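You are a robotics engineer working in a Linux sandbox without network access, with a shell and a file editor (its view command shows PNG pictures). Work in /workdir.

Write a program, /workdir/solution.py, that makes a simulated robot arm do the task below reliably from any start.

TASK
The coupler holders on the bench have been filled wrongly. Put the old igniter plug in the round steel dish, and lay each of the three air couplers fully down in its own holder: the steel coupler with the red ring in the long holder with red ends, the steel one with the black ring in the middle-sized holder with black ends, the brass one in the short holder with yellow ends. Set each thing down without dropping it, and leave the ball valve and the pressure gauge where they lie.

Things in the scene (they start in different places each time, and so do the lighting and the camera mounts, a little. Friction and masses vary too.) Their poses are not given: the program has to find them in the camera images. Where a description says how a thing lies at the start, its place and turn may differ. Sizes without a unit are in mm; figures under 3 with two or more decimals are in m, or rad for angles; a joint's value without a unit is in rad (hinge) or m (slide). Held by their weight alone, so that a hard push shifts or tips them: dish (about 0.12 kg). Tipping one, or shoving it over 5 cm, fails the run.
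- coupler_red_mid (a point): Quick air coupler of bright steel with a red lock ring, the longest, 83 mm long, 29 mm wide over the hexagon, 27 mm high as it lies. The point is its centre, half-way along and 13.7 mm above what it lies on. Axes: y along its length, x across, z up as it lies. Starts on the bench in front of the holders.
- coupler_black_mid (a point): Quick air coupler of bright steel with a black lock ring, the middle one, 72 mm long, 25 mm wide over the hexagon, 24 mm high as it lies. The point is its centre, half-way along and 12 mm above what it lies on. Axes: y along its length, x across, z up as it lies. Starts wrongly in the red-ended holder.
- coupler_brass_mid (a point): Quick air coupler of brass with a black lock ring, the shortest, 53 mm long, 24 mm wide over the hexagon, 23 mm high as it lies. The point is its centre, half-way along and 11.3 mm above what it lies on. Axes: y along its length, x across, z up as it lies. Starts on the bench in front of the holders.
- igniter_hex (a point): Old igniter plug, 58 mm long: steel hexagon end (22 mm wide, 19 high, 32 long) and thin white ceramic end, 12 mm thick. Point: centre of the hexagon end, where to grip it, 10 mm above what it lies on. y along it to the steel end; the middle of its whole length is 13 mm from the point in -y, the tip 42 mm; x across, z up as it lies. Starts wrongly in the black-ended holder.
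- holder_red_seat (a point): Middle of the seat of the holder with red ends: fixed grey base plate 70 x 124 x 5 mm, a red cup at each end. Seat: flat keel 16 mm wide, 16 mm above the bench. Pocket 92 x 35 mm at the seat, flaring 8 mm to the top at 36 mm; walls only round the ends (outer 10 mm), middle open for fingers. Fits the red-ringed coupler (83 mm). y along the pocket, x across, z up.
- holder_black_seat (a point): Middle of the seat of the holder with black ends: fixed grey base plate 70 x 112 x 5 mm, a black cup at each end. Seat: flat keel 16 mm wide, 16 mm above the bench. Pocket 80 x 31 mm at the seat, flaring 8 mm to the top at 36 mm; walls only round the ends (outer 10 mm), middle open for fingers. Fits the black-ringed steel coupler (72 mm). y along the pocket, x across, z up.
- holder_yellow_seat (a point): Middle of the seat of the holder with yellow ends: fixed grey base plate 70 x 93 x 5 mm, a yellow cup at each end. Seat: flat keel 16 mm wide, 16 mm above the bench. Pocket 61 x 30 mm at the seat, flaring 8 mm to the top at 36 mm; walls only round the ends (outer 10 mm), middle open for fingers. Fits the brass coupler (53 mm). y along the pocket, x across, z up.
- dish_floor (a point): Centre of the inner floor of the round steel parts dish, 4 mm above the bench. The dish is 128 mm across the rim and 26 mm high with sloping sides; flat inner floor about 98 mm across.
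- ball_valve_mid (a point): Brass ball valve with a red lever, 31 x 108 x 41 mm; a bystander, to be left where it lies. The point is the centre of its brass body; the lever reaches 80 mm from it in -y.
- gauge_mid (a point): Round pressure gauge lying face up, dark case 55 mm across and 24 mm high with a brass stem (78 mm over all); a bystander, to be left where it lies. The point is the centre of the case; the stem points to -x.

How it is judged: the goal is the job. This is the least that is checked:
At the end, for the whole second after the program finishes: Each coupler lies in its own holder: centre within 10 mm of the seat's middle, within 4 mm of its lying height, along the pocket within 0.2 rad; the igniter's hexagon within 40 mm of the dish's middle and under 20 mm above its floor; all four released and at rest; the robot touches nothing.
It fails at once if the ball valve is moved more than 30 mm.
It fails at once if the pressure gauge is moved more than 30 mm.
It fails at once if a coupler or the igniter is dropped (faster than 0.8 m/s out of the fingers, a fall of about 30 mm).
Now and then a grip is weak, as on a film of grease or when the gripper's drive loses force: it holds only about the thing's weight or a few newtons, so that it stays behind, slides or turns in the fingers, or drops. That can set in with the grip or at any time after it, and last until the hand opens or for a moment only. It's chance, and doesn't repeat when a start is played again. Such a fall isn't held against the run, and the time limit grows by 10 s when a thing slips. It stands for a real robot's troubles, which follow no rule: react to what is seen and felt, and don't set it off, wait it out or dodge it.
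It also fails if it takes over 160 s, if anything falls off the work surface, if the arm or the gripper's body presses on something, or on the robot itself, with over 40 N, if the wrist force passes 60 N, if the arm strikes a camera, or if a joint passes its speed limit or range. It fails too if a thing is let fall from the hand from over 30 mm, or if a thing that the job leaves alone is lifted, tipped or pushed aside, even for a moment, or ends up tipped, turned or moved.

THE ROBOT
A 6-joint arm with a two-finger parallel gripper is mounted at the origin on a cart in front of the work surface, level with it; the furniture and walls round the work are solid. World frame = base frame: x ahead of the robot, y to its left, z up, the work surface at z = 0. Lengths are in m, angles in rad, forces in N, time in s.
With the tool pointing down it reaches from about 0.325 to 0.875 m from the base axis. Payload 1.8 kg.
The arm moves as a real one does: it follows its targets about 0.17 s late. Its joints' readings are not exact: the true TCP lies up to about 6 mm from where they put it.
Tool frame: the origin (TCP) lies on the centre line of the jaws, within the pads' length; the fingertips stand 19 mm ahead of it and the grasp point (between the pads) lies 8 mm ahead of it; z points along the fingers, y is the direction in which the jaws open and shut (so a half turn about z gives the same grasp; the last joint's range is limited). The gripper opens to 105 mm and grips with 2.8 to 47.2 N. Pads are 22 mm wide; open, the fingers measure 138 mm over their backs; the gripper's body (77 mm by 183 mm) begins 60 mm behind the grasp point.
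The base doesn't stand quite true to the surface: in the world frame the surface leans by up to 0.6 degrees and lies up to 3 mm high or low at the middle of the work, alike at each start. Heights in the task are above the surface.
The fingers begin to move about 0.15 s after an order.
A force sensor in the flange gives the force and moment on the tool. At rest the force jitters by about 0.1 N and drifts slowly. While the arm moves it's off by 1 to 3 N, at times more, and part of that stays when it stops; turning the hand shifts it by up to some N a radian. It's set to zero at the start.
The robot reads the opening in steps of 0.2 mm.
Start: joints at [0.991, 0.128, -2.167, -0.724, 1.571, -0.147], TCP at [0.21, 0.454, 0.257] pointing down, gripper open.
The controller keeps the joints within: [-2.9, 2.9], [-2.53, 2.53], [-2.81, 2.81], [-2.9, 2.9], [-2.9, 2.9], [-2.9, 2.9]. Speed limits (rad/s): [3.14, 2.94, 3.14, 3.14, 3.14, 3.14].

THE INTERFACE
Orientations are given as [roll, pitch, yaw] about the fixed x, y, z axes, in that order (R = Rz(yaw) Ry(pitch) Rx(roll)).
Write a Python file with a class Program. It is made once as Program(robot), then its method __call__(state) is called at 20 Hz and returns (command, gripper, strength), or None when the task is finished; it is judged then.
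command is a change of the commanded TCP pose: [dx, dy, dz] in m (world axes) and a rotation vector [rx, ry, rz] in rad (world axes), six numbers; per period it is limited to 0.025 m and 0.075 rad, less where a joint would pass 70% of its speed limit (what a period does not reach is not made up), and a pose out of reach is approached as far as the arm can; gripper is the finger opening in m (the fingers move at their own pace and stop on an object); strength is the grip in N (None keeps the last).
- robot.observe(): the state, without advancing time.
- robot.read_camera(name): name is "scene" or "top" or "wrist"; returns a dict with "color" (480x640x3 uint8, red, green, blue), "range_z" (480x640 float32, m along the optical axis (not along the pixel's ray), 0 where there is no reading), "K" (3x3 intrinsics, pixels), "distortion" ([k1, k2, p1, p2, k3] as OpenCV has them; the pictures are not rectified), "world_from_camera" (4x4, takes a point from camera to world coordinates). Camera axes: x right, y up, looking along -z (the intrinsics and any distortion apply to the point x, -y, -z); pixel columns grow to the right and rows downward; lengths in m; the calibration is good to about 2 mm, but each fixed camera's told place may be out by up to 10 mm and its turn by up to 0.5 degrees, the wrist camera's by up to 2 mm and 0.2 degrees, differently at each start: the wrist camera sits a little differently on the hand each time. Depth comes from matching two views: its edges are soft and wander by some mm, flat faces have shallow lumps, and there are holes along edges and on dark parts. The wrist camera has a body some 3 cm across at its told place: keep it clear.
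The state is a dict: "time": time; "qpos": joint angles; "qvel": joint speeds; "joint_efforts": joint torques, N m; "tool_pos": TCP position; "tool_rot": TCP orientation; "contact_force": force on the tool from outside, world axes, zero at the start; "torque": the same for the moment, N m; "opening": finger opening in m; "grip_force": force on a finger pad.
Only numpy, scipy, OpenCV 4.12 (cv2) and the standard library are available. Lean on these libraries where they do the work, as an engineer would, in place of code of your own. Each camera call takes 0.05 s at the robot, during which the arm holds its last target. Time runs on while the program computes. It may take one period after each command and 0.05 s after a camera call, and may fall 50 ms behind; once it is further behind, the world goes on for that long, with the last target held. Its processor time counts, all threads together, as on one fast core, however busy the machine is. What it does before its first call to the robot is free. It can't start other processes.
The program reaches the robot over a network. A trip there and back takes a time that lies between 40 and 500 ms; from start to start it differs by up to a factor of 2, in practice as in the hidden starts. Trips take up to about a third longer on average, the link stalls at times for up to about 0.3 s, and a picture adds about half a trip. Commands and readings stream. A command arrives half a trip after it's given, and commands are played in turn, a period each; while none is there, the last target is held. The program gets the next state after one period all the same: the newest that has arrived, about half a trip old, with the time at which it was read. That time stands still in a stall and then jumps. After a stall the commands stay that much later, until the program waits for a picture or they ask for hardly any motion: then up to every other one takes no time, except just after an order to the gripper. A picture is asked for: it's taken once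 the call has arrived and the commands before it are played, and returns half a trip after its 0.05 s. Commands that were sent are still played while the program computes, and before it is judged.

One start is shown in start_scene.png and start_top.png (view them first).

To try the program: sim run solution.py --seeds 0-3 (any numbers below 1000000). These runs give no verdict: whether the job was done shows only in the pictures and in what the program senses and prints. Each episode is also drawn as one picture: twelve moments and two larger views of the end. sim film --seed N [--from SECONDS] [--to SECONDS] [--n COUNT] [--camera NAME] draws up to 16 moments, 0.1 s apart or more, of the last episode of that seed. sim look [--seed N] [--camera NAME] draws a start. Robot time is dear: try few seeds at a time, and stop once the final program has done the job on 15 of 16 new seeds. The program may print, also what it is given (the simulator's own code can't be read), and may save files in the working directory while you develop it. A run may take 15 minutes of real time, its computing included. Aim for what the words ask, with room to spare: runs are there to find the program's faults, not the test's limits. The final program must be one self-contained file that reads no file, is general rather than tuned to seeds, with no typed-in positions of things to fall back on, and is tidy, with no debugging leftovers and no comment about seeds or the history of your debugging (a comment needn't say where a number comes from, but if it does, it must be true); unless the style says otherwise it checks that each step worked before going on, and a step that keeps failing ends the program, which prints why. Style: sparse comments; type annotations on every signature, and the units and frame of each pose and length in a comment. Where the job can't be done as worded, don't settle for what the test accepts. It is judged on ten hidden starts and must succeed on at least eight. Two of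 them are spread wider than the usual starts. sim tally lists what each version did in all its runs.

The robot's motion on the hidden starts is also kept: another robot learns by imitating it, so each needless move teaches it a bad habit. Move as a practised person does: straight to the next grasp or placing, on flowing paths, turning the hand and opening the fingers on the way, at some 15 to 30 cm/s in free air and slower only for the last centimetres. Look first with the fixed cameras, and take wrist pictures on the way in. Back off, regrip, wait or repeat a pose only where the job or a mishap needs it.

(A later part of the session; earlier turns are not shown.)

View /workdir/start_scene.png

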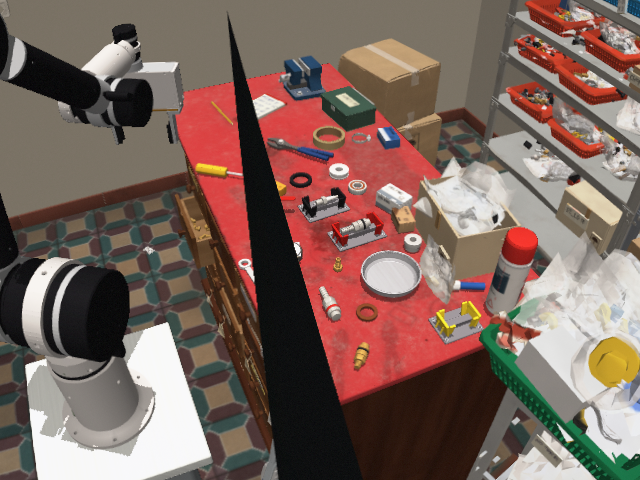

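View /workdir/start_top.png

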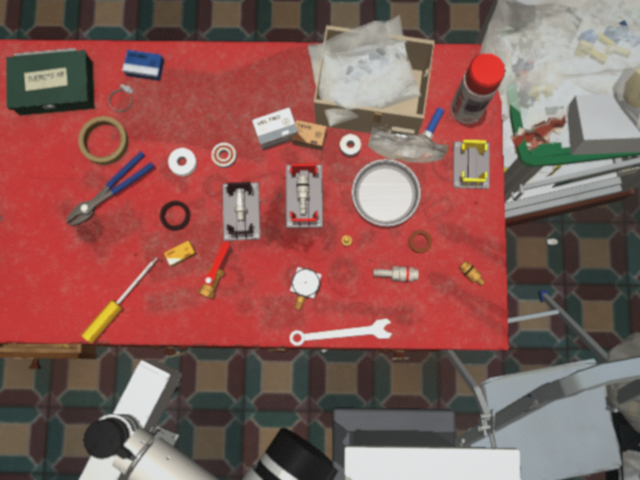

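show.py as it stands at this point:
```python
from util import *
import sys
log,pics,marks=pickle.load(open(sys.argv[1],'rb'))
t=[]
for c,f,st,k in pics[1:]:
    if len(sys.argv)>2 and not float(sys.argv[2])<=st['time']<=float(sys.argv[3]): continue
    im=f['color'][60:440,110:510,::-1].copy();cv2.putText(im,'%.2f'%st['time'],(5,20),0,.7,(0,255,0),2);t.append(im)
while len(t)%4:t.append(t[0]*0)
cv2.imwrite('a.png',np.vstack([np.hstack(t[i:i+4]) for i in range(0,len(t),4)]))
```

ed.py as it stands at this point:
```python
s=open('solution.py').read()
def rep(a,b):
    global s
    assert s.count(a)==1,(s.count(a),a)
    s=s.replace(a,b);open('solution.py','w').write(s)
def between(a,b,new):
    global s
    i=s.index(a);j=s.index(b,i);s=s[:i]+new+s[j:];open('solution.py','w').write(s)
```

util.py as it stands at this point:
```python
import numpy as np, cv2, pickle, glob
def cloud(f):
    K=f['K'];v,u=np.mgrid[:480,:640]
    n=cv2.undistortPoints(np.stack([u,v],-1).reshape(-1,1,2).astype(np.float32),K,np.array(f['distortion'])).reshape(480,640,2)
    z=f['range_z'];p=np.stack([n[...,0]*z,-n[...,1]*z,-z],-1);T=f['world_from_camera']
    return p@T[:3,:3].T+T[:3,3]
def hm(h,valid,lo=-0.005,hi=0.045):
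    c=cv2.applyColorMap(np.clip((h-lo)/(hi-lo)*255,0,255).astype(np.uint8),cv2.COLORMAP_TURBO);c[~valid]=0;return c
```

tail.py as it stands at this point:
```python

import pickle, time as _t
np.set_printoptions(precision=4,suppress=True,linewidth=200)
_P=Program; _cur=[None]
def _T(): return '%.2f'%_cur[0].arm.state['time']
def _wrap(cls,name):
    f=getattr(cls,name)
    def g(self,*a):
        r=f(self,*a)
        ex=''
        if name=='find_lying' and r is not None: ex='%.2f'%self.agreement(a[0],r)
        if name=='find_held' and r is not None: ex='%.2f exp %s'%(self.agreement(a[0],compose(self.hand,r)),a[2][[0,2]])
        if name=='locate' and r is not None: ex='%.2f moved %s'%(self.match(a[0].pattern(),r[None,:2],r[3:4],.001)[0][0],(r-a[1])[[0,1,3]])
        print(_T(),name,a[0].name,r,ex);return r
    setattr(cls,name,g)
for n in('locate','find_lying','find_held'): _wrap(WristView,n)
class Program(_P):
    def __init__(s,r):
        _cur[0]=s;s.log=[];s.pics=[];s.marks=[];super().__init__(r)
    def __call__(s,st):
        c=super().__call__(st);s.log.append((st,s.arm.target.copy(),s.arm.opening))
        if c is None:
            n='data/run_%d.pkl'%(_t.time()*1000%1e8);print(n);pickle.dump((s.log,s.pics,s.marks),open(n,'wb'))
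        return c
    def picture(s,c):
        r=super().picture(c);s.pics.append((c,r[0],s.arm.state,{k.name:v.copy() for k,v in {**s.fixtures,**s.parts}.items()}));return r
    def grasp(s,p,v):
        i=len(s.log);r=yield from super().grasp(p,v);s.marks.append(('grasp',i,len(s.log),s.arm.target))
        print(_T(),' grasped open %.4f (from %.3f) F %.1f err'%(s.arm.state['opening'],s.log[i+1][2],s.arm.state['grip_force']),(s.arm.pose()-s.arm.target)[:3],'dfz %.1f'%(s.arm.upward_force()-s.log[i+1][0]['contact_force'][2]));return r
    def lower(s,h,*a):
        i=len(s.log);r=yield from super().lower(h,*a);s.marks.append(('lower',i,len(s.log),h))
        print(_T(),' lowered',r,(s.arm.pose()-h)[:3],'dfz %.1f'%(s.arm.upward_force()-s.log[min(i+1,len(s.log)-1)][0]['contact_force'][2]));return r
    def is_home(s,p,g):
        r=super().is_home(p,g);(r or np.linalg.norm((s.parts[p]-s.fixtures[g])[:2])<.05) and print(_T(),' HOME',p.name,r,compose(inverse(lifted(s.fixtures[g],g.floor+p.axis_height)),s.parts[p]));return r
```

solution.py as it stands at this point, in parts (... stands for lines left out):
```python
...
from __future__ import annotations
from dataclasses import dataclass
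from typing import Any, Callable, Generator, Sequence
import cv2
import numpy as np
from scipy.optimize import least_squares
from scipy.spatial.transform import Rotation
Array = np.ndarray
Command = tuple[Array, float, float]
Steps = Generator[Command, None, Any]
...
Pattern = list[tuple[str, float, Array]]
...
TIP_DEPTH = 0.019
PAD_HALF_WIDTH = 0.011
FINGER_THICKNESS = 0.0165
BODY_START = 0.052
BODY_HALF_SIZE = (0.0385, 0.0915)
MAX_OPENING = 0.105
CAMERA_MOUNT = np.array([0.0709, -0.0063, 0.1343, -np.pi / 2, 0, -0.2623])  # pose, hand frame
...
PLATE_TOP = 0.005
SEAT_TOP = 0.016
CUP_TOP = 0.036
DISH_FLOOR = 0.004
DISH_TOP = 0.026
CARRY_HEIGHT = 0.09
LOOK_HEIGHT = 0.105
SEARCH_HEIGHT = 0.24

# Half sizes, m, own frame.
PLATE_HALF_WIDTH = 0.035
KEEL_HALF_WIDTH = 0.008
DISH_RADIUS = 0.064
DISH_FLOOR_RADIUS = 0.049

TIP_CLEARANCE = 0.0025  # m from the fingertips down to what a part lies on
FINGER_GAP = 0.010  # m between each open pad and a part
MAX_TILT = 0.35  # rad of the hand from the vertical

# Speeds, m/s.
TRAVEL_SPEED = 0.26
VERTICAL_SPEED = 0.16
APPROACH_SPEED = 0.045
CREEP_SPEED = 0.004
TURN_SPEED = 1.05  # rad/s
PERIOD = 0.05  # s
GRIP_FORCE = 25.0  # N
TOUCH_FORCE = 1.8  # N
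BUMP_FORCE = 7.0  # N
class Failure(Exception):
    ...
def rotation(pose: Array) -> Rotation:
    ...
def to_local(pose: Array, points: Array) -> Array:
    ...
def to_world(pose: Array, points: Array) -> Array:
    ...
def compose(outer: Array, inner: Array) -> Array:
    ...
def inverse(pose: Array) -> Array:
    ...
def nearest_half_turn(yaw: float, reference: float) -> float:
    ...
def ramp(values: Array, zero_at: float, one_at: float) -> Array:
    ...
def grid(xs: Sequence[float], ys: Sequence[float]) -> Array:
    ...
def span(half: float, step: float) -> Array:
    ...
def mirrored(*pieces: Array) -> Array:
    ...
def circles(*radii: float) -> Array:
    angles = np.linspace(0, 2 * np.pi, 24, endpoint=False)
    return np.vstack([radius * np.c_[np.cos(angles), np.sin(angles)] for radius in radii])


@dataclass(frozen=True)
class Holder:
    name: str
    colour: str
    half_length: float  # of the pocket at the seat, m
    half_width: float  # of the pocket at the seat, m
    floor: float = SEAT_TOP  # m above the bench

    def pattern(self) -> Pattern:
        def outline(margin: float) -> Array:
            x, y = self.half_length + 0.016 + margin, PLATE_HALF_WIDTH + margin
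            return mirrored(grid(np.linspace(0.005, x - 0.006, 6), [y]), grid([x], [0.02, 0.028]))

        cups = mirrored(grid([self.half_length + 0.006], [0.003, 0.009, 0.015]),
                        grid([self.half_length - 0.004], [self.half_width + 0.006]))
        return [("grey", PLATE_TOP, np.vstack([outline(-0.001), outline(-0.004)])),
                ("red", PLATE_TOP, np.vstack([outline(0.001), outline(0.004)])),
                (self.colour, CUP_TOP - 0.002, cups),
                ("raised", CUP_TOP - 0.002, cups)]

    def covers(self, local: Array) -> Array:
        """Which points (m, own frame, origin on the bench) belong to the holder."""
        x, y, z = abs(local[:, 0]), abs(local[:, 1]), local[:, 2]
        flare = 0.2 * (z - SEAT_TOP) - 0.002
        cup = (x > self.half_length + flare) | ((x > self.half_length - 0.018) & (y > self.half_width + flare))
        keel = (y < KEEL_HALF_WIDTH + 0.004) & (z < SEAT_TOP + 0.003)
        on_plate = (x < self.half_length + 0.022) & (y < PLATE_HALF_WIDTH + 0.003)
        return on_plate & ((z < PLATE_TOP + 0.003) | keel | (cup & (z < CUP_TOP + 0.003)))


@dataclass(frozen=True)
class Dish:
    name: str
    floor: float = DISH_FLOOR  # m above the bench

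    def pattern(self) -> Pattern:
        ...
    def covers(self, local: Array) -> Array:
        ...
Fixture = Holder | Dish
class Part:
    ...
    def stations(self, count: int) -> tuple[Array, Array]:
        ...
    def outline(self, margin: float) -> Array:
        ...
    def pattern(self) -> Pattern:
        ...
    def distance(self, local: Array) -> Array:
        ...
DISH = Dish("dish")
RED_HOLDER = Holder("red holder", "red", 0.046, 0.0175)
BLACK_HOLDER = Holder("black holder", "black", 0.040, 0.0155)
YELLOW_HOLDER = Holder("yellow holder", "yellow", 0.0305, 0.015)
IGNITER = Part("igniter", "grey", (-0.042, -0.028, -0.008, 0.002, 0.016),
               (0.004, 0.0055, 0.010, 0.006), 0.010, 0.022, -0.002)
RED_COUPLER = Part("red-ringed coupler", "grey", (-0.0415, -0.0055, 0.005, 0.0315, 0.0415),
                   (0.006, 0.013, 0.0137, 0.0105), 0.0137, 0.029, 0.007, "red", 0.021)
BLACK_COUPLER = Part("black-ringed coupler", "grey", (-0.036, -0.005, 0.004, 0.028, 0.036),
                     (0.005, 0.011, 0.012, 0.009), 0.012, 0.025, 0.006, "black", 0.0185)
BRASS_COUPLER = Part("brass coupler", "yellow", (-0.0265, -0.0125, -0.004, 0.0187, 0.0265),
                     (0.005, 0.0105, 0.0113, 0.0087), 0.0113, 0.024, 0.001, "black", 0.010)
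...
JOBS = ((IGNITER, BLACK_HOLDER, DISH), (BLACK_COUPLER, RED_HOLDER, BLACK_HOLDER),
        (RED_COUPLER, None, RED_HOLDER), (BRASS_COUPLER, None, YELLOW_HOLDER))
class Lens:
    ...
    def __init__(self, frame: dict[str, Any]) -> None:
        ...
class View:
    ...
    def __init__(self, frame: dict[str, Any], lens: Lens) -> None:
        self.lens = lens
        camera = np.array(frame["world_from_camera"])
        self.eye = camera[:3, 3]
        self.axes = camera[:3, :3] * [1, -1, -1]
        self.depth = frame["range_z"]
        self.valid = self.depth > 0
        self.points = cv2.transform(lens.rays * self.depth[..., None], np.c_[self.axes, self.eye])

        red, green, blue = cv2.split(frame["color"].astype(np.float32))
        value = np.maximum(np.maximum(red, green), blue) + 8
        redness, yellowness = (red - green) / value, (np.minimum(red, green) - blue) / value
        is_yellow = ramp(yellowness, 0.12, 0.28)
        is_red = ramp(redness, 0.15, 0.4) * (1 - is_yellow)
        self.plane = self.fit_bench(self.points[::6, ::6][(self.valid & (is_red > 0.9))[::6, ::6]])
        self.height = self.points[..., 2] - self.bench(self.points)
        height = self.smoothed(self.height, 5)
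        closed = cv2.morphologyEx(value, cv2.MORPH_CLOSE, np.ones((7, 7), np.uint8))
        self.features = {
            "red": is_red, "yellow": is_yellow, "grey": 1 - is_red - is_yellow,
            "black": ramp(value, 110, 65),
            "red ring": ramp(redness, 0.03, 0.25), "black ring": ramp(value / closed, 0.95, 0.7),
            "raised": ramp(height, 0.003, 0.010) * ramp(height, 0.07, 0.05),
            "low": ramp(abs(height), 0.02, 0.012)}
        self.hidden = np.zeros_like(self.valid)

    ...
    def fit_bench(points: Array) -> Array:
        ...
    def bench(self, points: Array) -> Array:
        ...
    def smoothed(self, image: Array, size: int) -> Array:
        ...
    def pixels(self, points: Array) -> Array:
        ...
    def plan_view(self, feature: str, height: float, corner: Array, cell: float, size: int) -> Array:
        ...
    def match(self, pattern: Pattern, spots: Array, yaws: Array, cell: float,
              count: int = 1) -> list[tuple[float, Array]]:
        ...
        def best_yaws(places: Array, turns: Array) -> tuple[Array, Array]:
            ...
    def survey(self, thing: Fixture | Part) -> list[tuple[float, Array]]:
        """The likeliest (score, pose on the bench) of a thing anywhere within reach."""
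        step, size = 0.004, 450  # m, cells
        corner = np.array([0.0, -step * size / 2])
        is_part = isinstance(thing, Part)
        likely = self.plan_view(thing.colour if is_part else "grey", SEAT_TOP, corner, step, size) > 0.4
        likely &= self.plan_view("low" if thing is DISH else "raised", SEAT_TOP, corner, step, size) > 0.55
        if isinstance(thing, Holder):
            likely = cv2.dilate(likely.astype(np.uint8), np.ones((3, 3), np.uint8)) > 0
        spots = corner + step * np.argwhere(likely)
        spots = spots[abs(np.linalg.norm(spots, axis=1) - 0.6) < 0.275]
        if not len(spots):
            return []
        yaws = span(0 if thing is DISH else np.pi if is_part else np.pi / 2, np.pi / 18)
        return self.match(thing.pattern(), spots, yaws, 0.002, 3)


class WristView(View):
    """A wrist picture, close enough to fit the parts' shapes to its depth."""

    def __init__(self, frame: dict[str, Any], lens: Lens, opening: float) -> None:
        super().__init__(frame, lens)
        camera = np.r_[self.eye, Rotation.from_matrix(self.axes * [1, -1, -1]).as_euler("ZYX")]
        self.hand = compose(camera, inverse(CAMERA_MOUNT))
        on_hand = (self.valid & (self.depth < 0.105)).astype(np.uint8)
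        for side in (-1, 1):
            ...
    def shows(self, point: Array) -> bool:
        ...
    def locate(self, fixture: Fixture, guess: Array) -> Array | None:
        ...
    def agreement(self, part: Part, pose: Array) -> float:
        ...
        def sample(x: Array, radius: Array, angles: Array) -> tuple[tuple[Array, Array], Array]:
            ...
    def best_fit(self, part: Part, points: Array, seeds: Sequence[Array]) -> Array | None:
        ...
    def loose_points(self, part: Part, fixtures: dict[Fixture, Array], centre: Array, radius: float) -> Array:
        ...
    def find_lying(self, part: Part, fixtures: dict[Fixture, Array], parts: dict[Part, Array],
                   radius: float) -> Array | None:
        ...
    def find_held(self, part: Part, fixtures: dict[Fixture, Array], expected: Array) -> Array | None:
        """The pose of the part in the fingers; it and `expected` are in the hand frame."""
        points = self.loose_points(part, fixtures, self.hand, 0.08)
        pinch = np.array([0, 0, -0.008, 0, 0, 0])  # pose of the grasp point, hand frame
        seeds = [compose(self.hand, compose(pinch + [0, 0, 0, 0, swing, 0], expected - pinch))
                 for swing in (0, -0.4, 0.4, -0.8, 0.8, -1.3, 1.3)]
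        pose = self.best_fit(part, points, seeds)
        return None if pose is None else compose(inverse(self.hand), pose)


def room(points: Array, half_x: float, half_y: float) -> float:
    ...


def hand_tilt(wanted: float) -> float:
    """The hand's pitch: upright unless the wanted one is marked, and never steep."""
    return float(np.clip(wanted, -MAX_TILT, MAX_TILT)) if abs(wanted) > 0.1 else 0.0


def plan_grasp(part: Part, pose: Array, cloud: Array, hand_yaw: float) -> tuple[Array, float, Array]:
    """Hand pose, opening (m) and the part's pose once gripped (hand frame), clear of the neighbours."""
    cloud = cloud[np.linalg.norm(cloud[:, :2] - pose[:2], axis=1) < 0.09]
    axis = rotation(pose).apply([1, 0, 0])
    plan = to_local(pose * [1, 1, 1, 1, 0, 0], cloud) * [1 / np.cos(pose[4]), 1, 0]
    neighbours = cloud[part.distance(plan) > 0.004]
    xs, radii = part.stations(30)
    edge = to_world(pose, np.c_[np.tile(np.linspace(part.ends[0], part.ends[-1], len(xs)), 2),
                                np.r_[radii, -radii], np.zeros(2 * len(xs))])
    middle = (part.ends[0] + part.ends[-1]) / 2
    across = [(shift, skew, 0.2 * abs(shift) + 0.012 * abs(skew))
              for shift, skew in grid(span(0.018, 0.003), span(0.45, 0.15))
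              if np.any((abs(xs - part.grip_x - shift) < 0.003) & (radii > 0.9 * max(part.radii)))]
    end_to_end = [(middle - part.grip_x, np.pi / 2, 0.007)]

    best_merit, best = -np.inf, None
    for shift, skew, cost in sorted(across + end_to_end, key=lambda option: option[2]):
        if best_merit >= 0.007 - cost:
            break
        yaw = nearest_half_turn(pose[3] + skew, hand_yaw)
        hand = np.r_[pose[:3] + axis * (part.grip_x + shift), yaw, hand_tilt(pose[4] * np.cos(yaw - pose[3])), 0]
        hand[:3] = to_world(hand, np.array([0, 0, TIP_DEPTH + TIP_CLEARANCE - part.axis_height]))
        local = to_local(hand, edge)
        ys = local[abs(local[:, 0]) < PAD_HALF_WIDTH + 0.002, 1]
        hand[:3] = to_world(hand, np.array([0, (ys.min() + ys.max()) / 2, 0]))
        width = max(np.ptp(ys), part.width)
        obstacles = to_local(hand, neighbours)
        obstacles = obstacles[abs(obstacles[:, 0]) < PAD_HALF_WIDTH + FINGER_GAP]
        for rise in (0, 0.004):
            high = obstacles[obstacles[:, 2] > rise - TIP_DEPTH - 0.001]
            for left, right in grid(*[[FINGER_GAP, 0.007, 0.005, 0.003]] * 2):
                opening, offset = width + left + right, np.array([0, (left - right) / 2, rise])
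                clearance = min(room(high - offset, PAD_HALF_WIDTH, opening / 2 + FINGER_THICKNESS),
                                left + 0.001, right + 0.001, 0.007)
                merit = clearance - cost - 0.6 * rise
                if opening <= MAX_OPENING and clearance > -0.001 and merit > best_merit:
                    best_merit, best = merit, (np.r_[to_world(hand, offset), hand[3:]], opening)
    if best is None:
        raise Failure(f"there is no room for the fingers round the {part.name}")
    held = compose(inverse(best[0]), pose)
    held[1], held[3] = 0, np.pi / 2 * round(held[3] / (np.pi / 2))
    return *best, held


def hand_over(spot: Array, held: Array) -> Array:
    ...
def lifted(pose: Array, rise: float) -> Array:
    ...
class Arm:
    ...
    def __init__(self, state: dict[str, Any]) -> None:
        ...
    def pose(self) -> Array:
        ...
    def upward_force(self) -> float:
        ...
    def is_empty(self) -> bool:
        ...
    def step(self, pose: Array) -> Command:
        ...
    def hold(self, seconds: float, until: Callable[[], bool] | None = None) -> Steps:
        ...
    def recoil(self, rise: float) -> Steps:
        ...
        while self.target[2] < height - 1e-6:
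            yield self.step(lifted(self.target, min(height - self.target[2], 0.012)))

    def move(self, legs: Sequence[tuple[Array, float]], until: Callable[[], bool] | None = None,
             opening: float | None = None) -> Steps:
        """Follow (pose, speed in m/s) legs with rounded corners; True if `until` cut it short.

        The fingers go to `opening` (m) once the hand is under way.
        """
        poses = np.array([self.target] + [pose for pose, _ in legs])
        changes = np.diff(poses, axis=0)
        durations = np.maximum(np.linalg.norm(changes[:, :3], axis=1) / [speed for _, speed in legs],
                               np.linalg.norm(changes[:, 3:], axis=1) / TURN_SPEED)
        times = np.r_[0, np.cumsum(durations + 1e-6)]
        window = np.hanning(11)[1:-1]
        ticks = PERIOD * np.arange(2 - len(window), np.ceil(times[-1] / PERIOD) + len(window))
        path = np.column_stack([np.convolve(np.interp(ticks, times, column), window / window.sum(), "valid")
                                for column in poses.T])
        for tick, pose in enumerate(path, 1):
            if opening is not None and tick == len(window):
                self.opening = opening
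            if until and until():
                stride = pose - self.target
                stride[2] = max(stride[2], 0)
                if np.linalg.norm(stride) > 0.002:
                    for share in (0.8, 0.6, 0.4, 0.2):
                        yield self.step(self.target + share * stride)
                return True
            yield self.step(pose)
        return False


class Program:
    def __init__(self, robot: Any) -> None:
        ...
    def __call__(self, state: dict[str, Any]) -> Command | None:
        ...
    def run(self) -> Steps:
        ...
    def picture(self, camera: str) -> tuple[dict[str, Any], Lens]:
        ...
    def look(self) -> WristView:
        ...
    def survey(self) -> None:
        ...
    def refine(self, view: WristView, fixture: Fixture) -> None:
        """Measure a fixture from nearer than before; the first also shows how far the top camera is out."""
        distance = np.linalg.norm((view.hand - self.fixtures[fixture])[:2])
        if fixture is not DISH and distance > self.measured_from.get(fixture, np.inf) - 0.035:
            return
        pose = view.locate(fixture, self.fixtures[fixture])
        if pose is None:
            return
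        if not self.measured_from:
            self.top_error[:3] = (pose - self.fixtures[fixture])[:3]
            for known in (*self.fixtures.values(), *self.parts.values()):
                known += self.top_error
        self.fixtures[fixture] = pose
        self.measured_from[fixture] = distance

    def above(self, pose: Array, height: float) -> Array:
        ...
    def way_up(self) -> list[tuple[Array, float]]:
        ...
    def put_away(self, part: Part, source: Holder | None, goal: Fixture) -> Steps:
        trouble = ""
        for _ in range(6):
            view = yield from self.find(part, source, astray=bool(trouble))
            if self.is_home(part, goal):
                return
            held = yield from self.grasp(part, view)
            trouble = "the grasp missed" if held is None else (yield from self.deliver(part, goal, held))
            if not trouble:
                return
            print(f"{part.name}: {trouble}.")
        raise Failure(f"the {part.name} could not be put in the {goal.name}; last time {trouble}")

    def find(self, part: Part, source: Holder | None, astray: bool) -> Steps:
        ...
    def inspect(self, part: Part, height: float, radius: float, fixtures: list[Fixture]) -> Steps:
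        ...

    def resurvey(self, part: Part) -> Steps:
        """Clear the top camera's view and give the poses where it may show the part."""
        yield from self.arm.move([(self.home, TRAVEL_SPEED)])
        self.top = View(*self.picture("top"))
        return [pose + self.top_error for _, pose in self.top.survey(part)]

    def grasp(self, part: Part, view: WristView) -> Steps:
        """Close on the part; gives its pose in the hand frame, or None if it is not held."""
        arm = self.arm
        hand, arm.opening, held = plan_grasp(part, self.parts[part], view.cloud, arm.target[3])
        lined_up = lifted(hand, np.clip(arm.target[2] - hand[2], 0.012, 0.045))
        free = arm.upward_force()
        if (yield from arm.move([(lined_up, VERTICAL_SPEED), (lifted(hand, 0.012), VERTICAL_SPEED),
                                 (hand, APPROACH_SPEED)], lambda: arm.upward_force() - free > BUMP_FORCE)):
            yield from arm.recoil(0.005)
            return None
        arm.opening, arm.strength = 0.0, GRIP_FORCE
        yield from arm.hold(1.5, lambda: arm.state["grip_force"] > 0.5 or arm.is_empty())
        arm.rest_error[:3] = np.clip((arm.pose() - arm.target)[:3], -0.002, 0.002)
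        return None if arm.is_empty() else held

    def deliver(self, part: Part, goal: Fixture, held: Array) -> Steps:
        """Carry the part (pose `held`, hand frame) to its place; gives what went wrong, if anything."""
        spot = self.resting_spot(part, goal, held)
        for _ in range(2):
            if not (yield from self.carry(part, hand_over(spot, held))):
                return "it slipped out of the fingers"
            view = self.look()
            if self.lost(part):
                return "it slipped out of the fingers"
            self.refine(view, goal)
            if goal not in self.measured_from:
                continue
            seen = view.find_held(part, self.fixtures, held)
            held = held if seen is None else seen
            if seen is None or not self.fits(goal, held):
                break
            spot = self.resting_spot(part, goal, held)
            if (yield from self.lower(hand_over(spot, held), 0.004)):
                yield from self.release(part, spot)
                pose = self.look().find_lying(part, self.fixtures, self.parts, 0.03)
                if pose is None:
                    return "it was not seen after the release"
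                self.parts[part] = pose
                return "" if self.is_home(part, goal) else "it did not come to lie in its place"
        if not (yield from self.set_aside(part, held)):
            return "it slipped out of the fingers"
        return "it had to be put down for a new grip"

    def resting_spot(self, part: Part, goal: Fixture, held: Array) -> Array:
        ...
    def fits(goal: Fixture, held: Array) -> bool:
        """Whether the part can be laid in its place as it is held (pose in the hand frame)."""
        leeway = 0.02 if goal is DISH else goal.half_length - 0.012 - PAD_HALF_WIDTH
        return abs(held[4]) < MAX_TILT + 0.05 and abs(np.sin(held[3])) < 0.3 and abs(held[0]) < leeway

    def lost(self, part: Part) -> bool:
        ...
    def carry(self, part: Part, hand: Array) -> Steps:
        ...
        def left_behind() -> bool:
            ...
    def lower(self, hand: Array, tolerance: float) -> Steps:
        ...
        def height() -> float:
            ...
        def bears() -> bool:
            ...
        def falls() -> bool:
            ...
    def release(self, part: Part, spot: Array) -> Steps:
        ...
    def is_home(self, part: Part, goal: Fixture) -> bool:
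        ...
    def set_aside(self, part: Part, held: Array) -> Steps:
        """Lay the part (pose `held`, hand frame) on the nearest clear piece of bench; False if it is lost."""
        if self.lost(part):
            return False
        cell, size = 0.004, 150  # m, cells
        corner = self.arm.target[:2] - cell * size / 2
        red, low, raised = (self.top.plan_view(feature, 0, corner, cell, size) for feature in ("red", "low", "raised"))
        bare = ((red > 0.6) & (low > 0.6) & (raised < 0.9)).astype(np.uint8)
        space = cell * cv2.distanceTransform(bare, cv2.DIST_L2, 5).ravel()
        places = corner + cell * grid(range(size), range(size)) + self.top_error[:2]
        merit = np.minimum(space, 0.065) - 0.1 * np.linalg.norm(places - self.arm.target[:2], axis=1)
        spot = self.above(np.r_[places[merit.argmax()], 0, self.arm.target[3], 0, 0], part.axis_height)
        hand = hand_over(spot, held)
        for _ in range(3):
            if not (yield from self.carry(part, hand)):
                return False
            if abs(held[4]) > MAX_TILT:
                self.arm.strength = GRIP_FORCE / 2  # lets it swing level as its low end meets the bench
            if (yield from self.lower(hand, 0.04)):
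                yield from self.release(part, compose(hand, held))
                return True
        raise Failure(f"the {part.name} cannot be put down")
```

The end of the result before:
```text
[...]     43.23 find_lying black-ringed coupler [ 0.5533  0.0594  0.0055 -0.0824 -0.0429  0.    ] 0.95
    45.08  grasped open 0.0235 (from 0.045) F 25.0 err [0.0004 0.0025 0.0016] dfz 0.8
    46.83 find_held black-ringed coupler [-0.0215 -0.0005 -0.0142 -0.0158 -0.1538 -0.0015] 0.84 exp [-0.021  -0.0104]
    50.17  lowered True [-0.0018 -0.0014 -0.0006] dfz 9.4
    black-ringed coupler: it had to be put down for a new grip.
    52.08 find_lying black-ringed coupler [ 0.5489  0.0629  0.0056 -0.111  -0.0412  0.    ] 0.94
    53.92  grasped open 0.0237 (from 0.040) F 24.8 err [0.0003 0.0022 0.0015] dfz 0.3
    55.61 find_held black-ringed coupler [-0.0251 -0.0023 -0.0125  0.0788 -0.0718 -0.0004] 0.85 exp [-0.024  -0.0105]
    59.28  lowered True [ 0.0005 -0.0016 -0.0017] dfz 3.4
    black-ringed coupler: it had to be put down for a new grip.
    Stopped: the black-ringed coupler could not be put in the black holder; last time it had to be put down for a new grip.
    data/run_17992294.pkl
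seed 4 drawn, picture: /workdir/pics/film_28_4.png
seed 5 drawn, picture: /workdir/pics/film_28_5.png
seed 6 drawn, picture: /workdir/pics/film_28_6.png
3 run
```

```bash
cd /workdir; python3 show.py data/run_17992294.pkl 16 37; cp a.png b.png; python3 show.py data/run_17942287.pkl 7 20; cp a.png c.png; python3 show.py data/run_17995187.pkl 26 49; python3 -c "
import cv2,numpy as np
cv2.imwrite('a.png',np.vstack([cv2.imread('c.png'),cv2.imread('a.png')[:760]]))"
```

View /workdir/b.png

View /workdir/a.png

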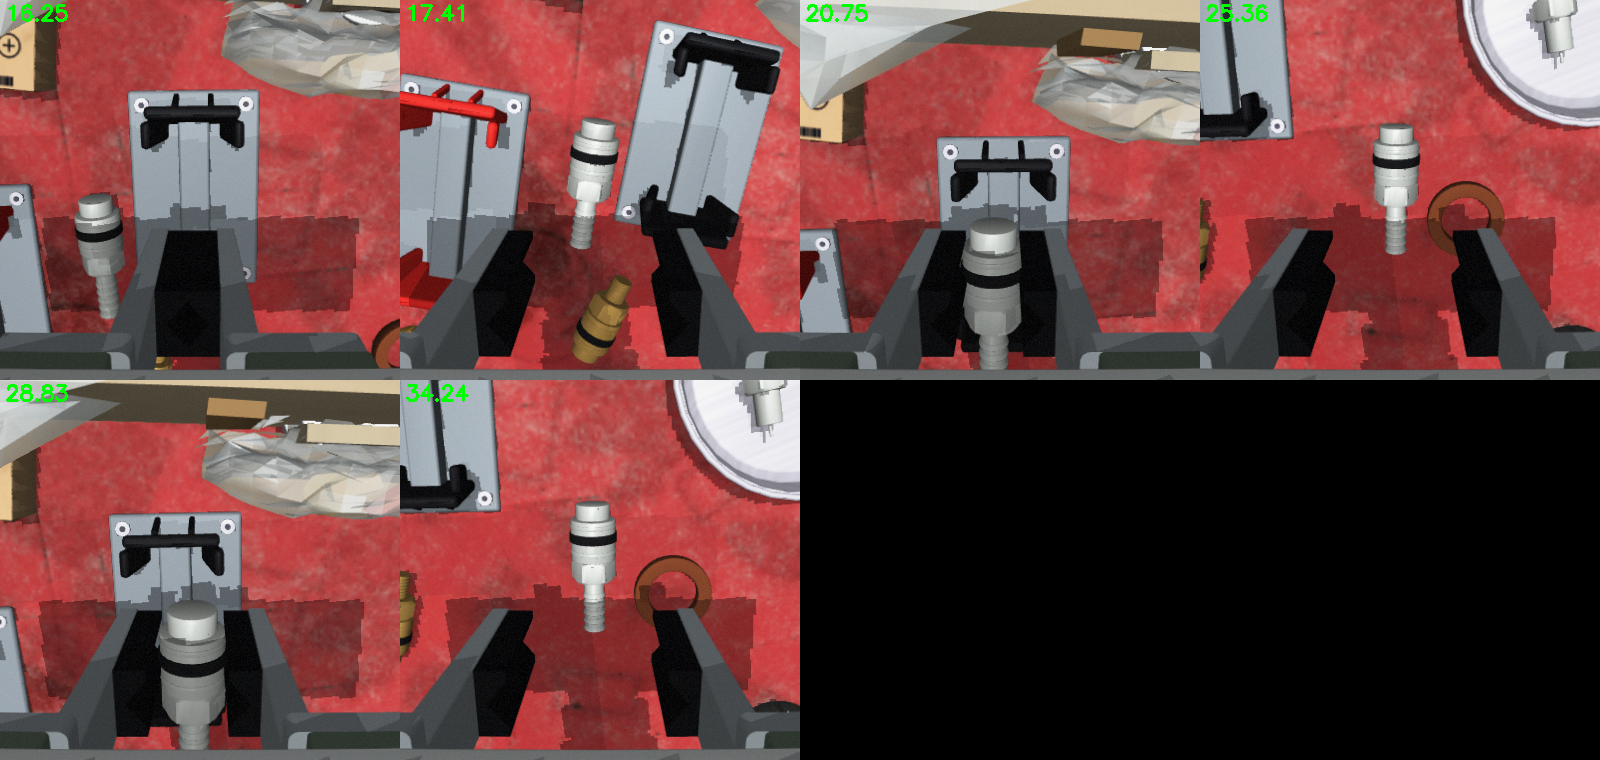

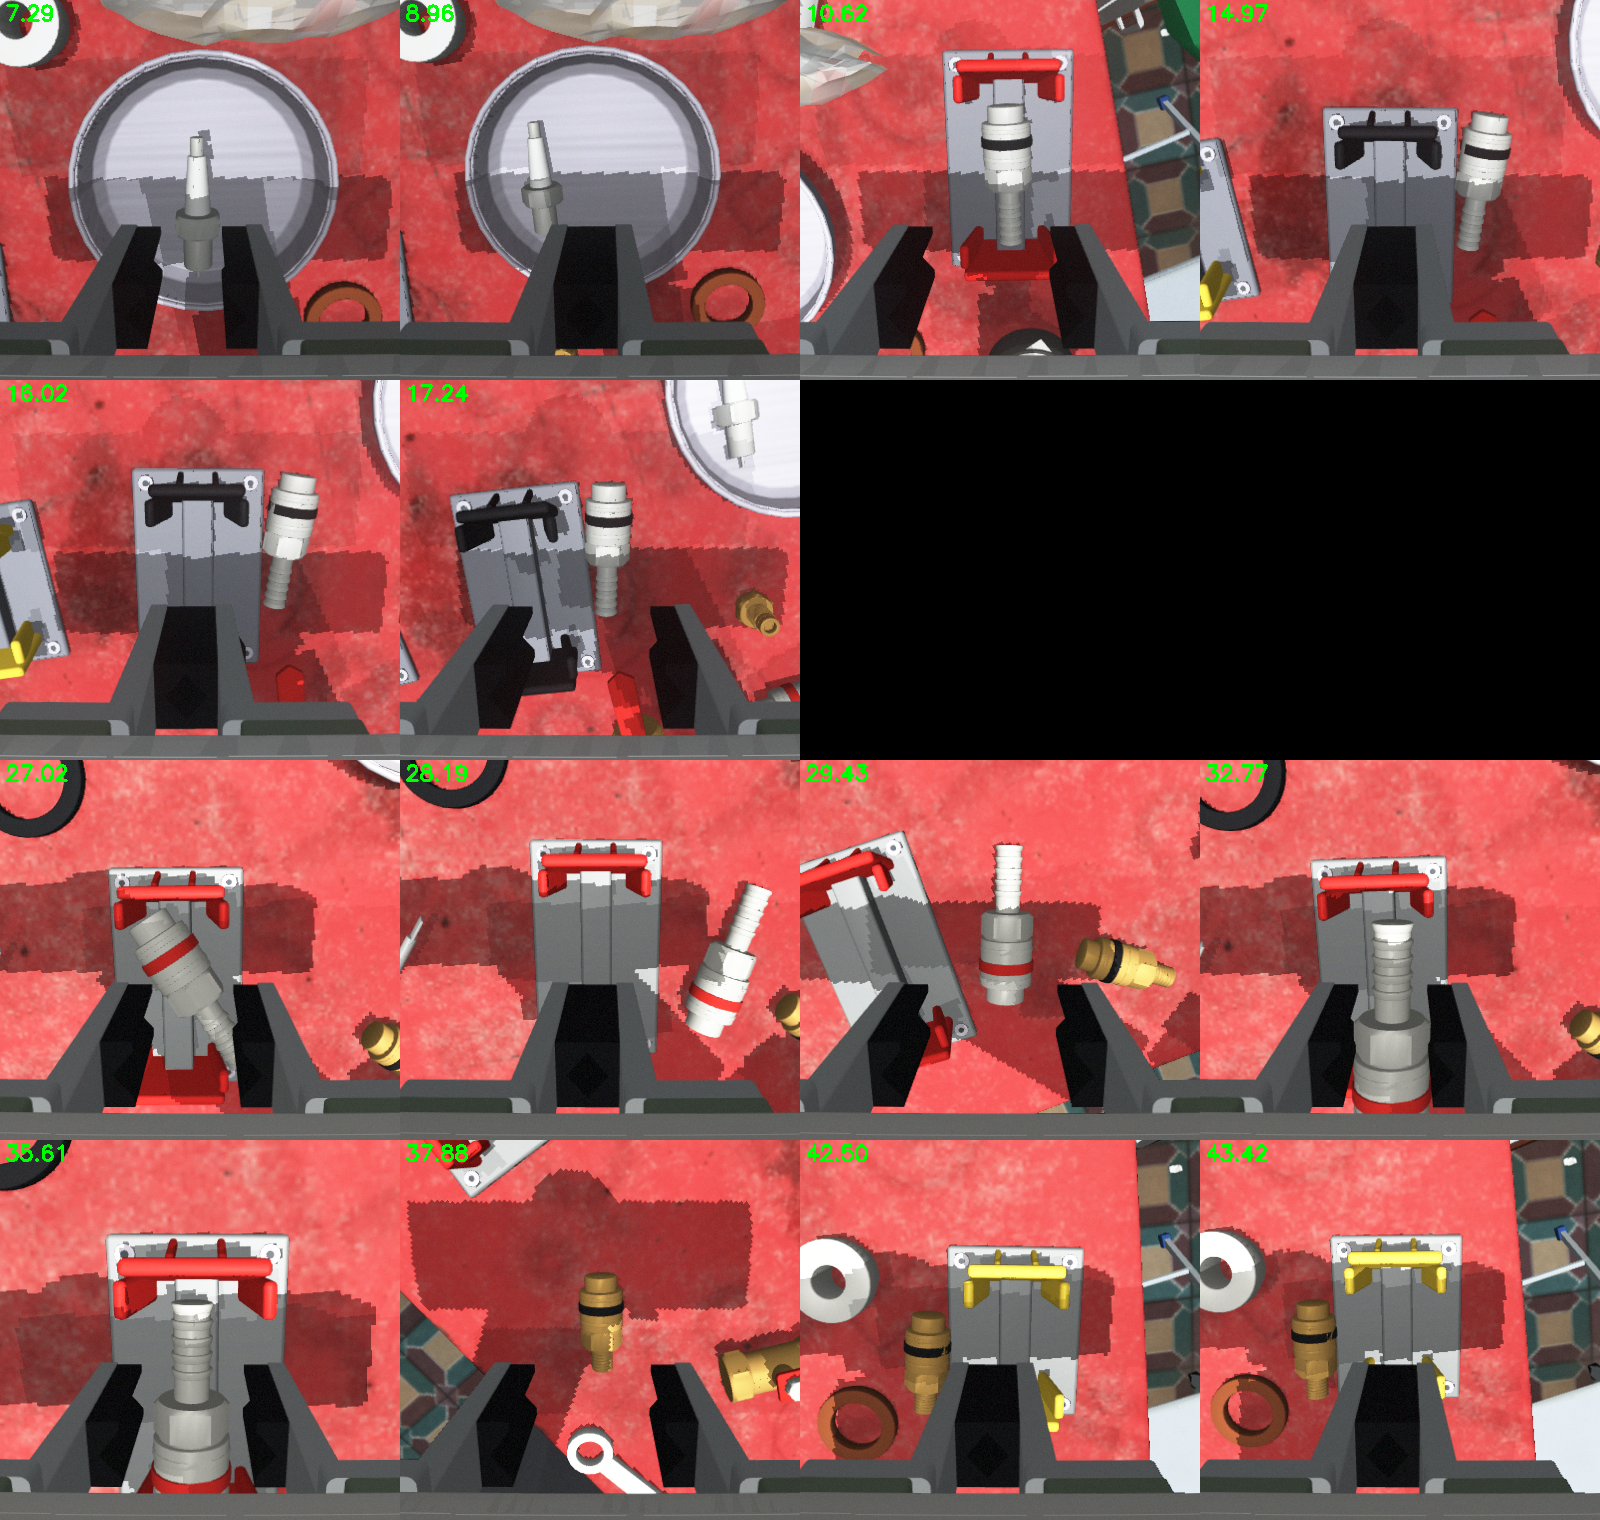

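```bash
cd /workdir; python3 - <<'E'
from ed import *
rep("TIP_CLEARANCE = 0.0025 ","TIP_CLEARANCE = 0.0035 ")
rep("if opening is not None and tick == len(window):","if opening is not None and (tick == len(window) or self.is_empty()):")
rep("The fingers go to `opening` (m) once the hand is under way.","The fingers go to `opening` (m): at once if they are shut, else when the hand is under way.")
rep('''        return None if pose is None else compose(inverse(self.hand), pose)
''','''        if pose is None:
            return None
        held = compose(inverse(self.hand), pose)
        return held if part.distance(to_local(held, pinch[None, :3]))[0] < PAD_HALF_WIDTH else None
''')
rep('''    floor: float = SEAT_TOP  # m above the bench
''','''    floor: float = SEAT_TOP  # m above the bench

    @property
    def leeway(self) -> float:
        """How far (m) from the middle the fingers can go without meeting a cup."""
        return self.half_length - 0.012 - PAD_HALF_WIDTH
''')
rep('''    floor: float = DISH_FLOOR  # m above the bench
''','''    floor: float = DISH_FLOOR  # m above the bench
    leeway: float = 0.02  # m that the fingers can be off the middle
''')
rep('''def plan_grasp(part: Part, pose: Array, cloud: Array, hand_yaw: float) -> tuple''','''def plan_grasp(part: Part, goal: Fixture, pose: Array, cloud: Array, hand_yaw: float) -> tuple''')
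between("    across = [(shift","    best_merit, best",'''    regrip_cost = 0.007  # costs are in m of clearance given up
    across = [(shift, skew, min(0.2 * abs(shift), 0.004) + 0.012 * abs(skew)
               + regrip_cost * (abs(part.grip_x + shift) > goal.leeway - 0.002))
              for shift, skew in grid(span(0.036, 0.003), span(0.45, 0.15))
              if np.any((abs(xs - part.grip_x - shift) < 0.002) & (radii >= 0.005))]
    end_to_end = [(middle - part.grip_x, np.pi / 2, regrip_cost + 0.002)]

''')
rep("width = max(np.ptp(ys), part.width)","width = np.ptp(ys) + part.width - 2 * max(part.radii)")
rep('''(0, 0.004):
            high = obstacles[obstacles[:, 2] > rise - TIP_DEPTH - 0.001]
''','''(0, 0.0035, 0.005):
            high = obstacles[obstacles[:, 2] > rise - TIP_DEPTH - 0.0003]
            if room(high, PAD_HALF_WIDTH, width / 2 + FINGER_THICKNESS) < -0.001:
                continue
''')
rep("held = yield from self.grasp(part, view)","held = yield from self.grasp(part, goal, view)")
rep("def grasp(self, part: Part, view","def grasp(self, part: Part, goal: Fixture, view")
rep("plan_grasp(part, self.parts[part], view.cloud, arm.target[3])\n","plan_grasp(part, goal, self.parts[part], view.cloud, arm.target[3])\n        hand -= arm.rest_error\n")
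rep('''        arm.opening, arm.strength = 0.0, GRIP_FORCE
        yield from arm.hold(1.5, lambda: arm.state["grip_force"] > 0.5 or arm.is_empty())
''','''        closing = arm.opening - 0.005
        arm.opening, arm.strength = 0.0, GRIP_FORCE
        yield from arm.hold(1.5, lambda: arm.is_empty() or (arm.state["opening"] < closing
                                                            and arm.state["grip_force"] > 0.5))
''')
rep('''        for _ in range(2):
            if not (yield from self.carry(part, hand_over''','''        for _ in range(2 if self.fits(goal, held) else 0):
            if not (yield from self.carry(part, hand_over''')
rep('''            held = held if seen is None else seen
            if seen is None or not self.fits(goal, held):
                break
''','''            if seen is None:
                yield from self.arm.hold(0.5, self.arm.is_empty)  # it may be falling just now
                break
            held = seen
            if not self.fits(goal, held):
                break
''')
rep("        leeway = 0.02 if goal is DISH else goal.half_length - 0.012 - PAD_HALF_WIDTH\n","")
rep("abs(held[0]) < leeway","abs(held[0]) < goal.leeway")
rep('''            "black": ramp(value, 110, 65),
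''','''            "black": ramp(value, 110, 65),
            "bare": ramp(redness, 0.2, 0.3) * ramp(yellowness, 0.1, 0.05) * ramp(abs(height), 0.016, 0.008),
''')
between("        cell, size = 0.004, 150","        hand = hand_over(spot, held)\n        for",'''        place = self.top.clear_place(self.arm.target[:2] - self.top_error[:2]) + self.top_error[:2]
        spot = self.above(np.r_[place, 0, self.arm.target[3], 0, 0], part.axis_height)
''')
rep('''        return self.match(thing.pattern(), spots, yaws, 0.002, 3)
''','''        return self.match(thing.pattern(), spots, yaws, 0.002, 3)

    def clear_place(self, near: Array) -> Array:
        """xy (m) of a wide piece of bare bench, not far from the xy `near`."""
        cell, size = 0.002, 300  # m, cells
        corner = near - cell * size / 2
        bare = self.plan_view("bare", 0, corner, cell, size) > 0.55
        space = cell * cv2.distanceTransform(bare.astype(np.uint8), cv2.DIST_L2, 5).ravel()
        places = corner + cell * grid(range(size), range(size))
        merit = np.minimum(space, 0.06) * in_reach(places) - 0.07 * np.linalg.norm(places - near, axis=1)
        return places[merit.argmax()]
''')
rep("spots[abs(np.linalg.norm(spots, axis=1) - 0.6) < 0.275]","spots[in_reach(spots)]")
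rep('''def ramp(''','''def in_reach(places: Array) -> Array:
    radius = np.linalg.norm(places, axis=1)  # m from the base axis
    return (radius > 0.325) & (radius < 0.875)


def ramp(''')
t=open('tail.py').read()
t=t.replace("def grasp(s,p,v)","def grasp(s,p,g,v)").replace("super().grasp(p,v)","super().grasp(p,g,v)")
open('tail.py','w').write(t)
E
cat > t3.py <<'E'
from util import *
from solution import *
import time
np.set_printoptions(precision=4,suppress=True,linewidth=200)
tiles=[]
for fn,T,j in [('17942287',17.24,1),('17992294',17.41,1),('17992294',25.36,1),('17995187',44.51,3),('17995187',29.43,2)]:
    log,pics,_=pickle.load(open(f'data/run_{fn}.pkl','rb'));c,f,st,k=min(pics,key=lambda p:abs(p[2]['time']-T))
    v=WristView(f,Lens(f),st['opening']);F={g:k[g.name] for _,_,g in JOBS};P={p:k[p.name] for p,_,_ in JOBS};p,_,g=JOBS[j]
    q=v.find_lying(p,F,P,.06);t=time.process_time();print(q,plan_grasp(p,g,q,v.cloud,v.hand[3]),time.process_time()-t)
    f=pics[0][1];top=View(f,Lens(f));xy=top.clear_place(q[:2]);im=f['color'][...,::-1].copy();im[top.features['bare']<.55]//=3
    cv2.circle(im,top.pixels(np.r_[xy,0][None])[0].astype(int),25,(0,255,0));tiles.append(im[:380])
cv2.imwrite('a.png',np.vstack([np.hstack(tiles[:2]),np.hstack(tiles[3:])]))
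E
python3 t3.py; cat solution.py tail.py inject.py > drop.py; sim run drop.py --seeds 4,6,7 | grep -v locate | tee o.txt
```

View /workdir/a.png

```text
[ 0.5656  0.198   0.001  -0.2872 -0.0397  0.    ] (array([ 0.568 ,  0.1937,  0.0166, -0.1372,  0.    ,  0.    ]), np.float64(0.04170754191440872), array([-0.003 ,  0.    , -0.0156,  0.    , -0.0397,  0.    ])) 0.028668404999999897
[ 0.6131  0.1972  0.005  -0.0494 -0.0439  0.    ] (array([0.6279, 0.1976, 0.0197, 0.1006, 0.    , 0.    ]), np.float64(0.04506646002161232), array([-0.0148,  0.    , -0.0147,  0.    , -0.0439, -0.    ])) 0.0405543020000001
[ 0.5528  0.0583  0.0056 -0.1165 -0.0429  0.    ] (array([0.5677, 0.0562, 0.0167, 0.0335, 0.    , 0.    ]), np.float64(0.04806660656932294), array([-0.0148,  0.    , -0.0111,  0.    , -0.0429, -0.    ])) 0.012912510000000044
[ 0.5641 -0.0259  0.0022 -0.1293  0.0039  0.    ] (array([ 0.568 , -0.0233,  0.0169,  0.0207,  0.    ,  0.    ]), np.float64(0.04005184414497088), array([-0.004 ,  0.    , -0.0147,  0.    ,  0.0039, -0.    ])) 0.01394906099999993
[ 0.4512  0.3567  0.0043  2.7048 -0.059   0.    ] (array([ 0.4693,  0.3483,  0.0119, -0.4368,  0.    ,  0.    ]), np.float64(0.03360000000000005), array([-0.02  ,  0.    , -0.0076,  3.1416, -0.059 ,  0.    ])) 0.0331523509999998
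seed 4: stopped at 24.71 s: the force at the wrist passed 60 N (24.71 s, 0.92 s of it while the program computed)
  peaks (forces smoothed over 0.04 s; joint_speed as a share of its limit): {'wrist_N': 61.32, 'joint_speed': 0.29}
  printed:
    3.40 find_lying igniter [ 0.5526  0.2475  0.0162  2.9925 -0.0412  0.    ] 0.94
    5.35  grasped open 0.0203 (from 0.042) F 25.0 err [0.0007 0.0004 0.0016] dfz 1.1
    7.29 find_held igniter [-0.002  -0.0002 -0.0137 -3.1344 -0.0413 -0.0006] 0.93 exp [-0.002  -0.0124]
    7.63 INJECT down 0.061 igniter
    8.38  lowered False [-0.0015 -0.0008  0.0262] dfz 0.3
    igniter: it slipped out of the fingers.
    9.81 find_lying igniter [ 0.6101  0.0882  0.0036  2.9686 -0.0427  0.    ] 0.92
    9.81  HOME igniter True [-0.0146  0.0002  0.0001  3.0161 -0.0427  0.    ]
    11.37 find_lying black-ringed coupler [ 0.6291 -0.0771  0.0164 -0.1735 -0.0143  0.    ] 0.95
    13.28  grasped open 0.0231 (from 0.045) F 25.0 err [ 0.0004 -0.0003  0.0014] dfz 1.4
    15.89 find_held black-ringed coupler [-0.0062 -0.0001 -0.0098 -0.0049 -0.0079 -0.0022] 0.88 exp [-0.006  -0.0106]
    16.29 INJECT down 0.061 black-ringed coupler
    17.00  lowered False [-0.0008  0.0007  0.0215] dfz 1.1
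    18.08 find_held black-ringed coupler [-0.0051 -0.0008 -0.0258  0.0438 -0.0188  0.0007] 0.94 exp [-0.0062 -0.0098]
    19.57  lowered True [-0.0015  0.     -0.0003] dfz 9.5
    20.48 find_lying black-ringed coupler [ 0.5556  0.2471  0.0182 -0.1093 -0.0074  0.    ] 0.95
    20.48  HOME black-ringed coupler True [-0.001   0.0002 -0.      0.0503 -0.0074  0.    ]
    22.97 find_lying red-ringed coupler [ 0.446   0.0948  0.0047  1.6474 -0.0017  0.    ] 0.95
seed 6: ran (48.38 s, 1.35 s of it while the program computed)
  peaks (forces smoothed over 0.04 s; joint_speed as a share of its limit): {'wrist_N': 9.06, 'joint_speed': 0.38}
  printed:
    3.86 find_lying igniter [ 0.6396  0.1419  0.0199  3.0676 -0.0487  0.    ] 0.97
    5.61  grasped open 0.0207 (from 0.042) F 25.3 err [ 0.0007 -0.0003  0.0014] dfz 1.8
    7.53 find_held igniter [-0.0018 -0.0007 -0.014   3.1295 -0.0464 -0.0004] 0.84 exp [-0.002  -0.0124]
    7.88 INJECT down 0.074 igniter
    8.39  lowered False [-0.0003 -0.0012  0.0428] dfz 0.5
    igniter: it slipped out of the fingers.
    9.51 find_lying igniter [ 0.6304 -0.048   0.0074 -3.2293  0.0142  0.    ] 0.89
    9.51  HOME igniter True [-0.0145  0.0002 -0.0001  3.0413  0.0142  0.    ]
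    11.60 find_lying black-ringed coupler [ 0.5988  0.2756  0.0215 -0.0627 -0.0135  0.    ] 0.93
    13.36  grasped open 0.0231 (from 0.045) F 25.0 err [0.0004 0.0008 0.0015] dfz 1.1
    13.98 INJECT mid 0.102 black-ringed coupler
    black-ringed coupler: it slipped out of the fingers.
    16.01 find_lying black-ringed coupler None 
    17.55 find_lying black-ringed coupler [ 0.6068  0.2086  0.005   0.0386 -0.0594  0.    ] 0.93
    19.00 find_lying black-ringed coupler [ 0.6076  0.2081  0.0051  0.0396 -0.041   0.    ] 0.94
    20.79  grasped open 0.0239 (from 0.040) F 7.1 err [0.0001 0.0013 0.0013] dfz -0.1
    22.32 find_held black-ringed coupler [-0.0091 -0.001  -0.0141  0.0199 -0.0369 -0.    ] 0.92 exp [-0.009  -0.0144]
    24.28  lowered True [ 0.0009 -0.0015 -0.0012] dfz 3.4
    25.07 find_lying black-ringed coupler [ 0.6467  0.1408  0.0208 -0.0719 -0.0364  0.    ] 0.93
    25.07  HOME black-ringed coupler True [ 0.002  -0.0013 -0.0011  0.0131 -0.0364  0.    ]
    27.14 find_lying red-ringed coupler [ 0.4178  0.195   0.0095 -1.0203  0.0159  0.    ] 0.94
    28.79  grasped open 0.0267 (from 0.049) F 25.0 err [0.0002 0.0006 0.0015] dfz 0.4
    30.14 INJECT near 0.028 red-ringed coupler
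    red-ringed coupler: it slipped out of the fingers.
    31.86 find_lying red-ringed coupler [ 0.5954  0.2148  0.0072 -0.3205 -0.0233  0.    ] 0.92
    32.94 find_lying red-ringed coupler [ 0.5952  0.2149  0.0078 -0.3214  0.0044  0.    ] 0.95
    34.65  grasped open 0.0263 (from 0.043) F 25.0 err [0.0006 0.0003 0.0015] dfz 1.2
    36.07 find_held red-ringed coupler [-0.0042 -0.0007 -0.0123 -0.0127  0.0053 -0.0029] 0.92 exp [-0.004  -0.0123]
    37.91  lowered True [ 0.0002  0.0003 -0.0003] dfz 2.3
    38.80 find_lying red-ringed coupler [ 0.5998  0.2725  0.0239 -0.0674  0.0058  0.    ] 0.88
    38.80  HOME red-ringed coupler True [ 0.0017  0.0008 -0.0002 -0.0149  0.0058  0.    ]
    40.36 find_lying brass coupler [ 0.5333  0.1804  0.0054  2.8049 -0.067   0.    ] 0.97
    41.99  grasped open 0.0223 (from 0.044) F 26.2 err [0.0004 0.0004 0.0015] dfz -0.3
    44.07 find_held brass coupler [ 0.0015 -0.0008 -0.011   3.12   -0.0704  0.0013] 0.96 exp [ 0.001  -0.0113]
    44.53 INJECT down 0.06 brass coupler
    45.08  lowered False [-0.0005 -0.0001  0.0194] dfz 1.1
    brass coupler: it slipped out of the fingers.
    46.43 find_lying brass coupler [ 0.5244  0.3919  0.0213 -2.8941 -0.066   0.    ] 0.95
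    46.43  HOME brass coupler True [ 0.0008  0.0001 -0.001  -3.0736 -0.066   0.    ]
    Done: all four parts were seen in their places.
    data/run_18231695.pkl
seed 7: ran (12.39 s, 0.87 s of it while the program computed)
  peaks (forces smoothed over 0.04 s; joint_speed as a share of its limit): {'wrist_N': 3.62, 'joint_speed': 0.16}
  printed:
    3.98 find_lying igniter [ 0.6384  0.1306  0.0189 -2.9601 -0.0376  0.    ] 0.93
    5.83  grasped open 0.0203 (from 0.042) F 25.0 err [ 0.0009 -0.0014  0.0015] dfz 0.7
    7.17 INJECT near 0.037 igniter
    8.03 find_held igniter None 
    igniter: it slipped out of the fingers.
    9.04 find_lying igniter [ 0.4708  0.388   0.0086 -2.8305 -0.0523  0.    ] 0.83
    10.21 find_lying igniter [ 0.4699  0.3879  0.0084 -2.8389 -0.0313  0.    ] 0.69
    10.21  HOME igniter False [-0.0034  0.0448 -0.0001  3.0743 -0.0313  0.    ]
    Stopped: there is no room for the fingers round the igniter.
    data/run_18188686.pkl
seed 4 drawn, picture: /workdir/pics/film_31_4.png
seed 6 drawn, picture: /workdir/pics/film_31_6.png
seed 7 drawn, picture: /workdir/pics/film_31_7.png
3 run
```

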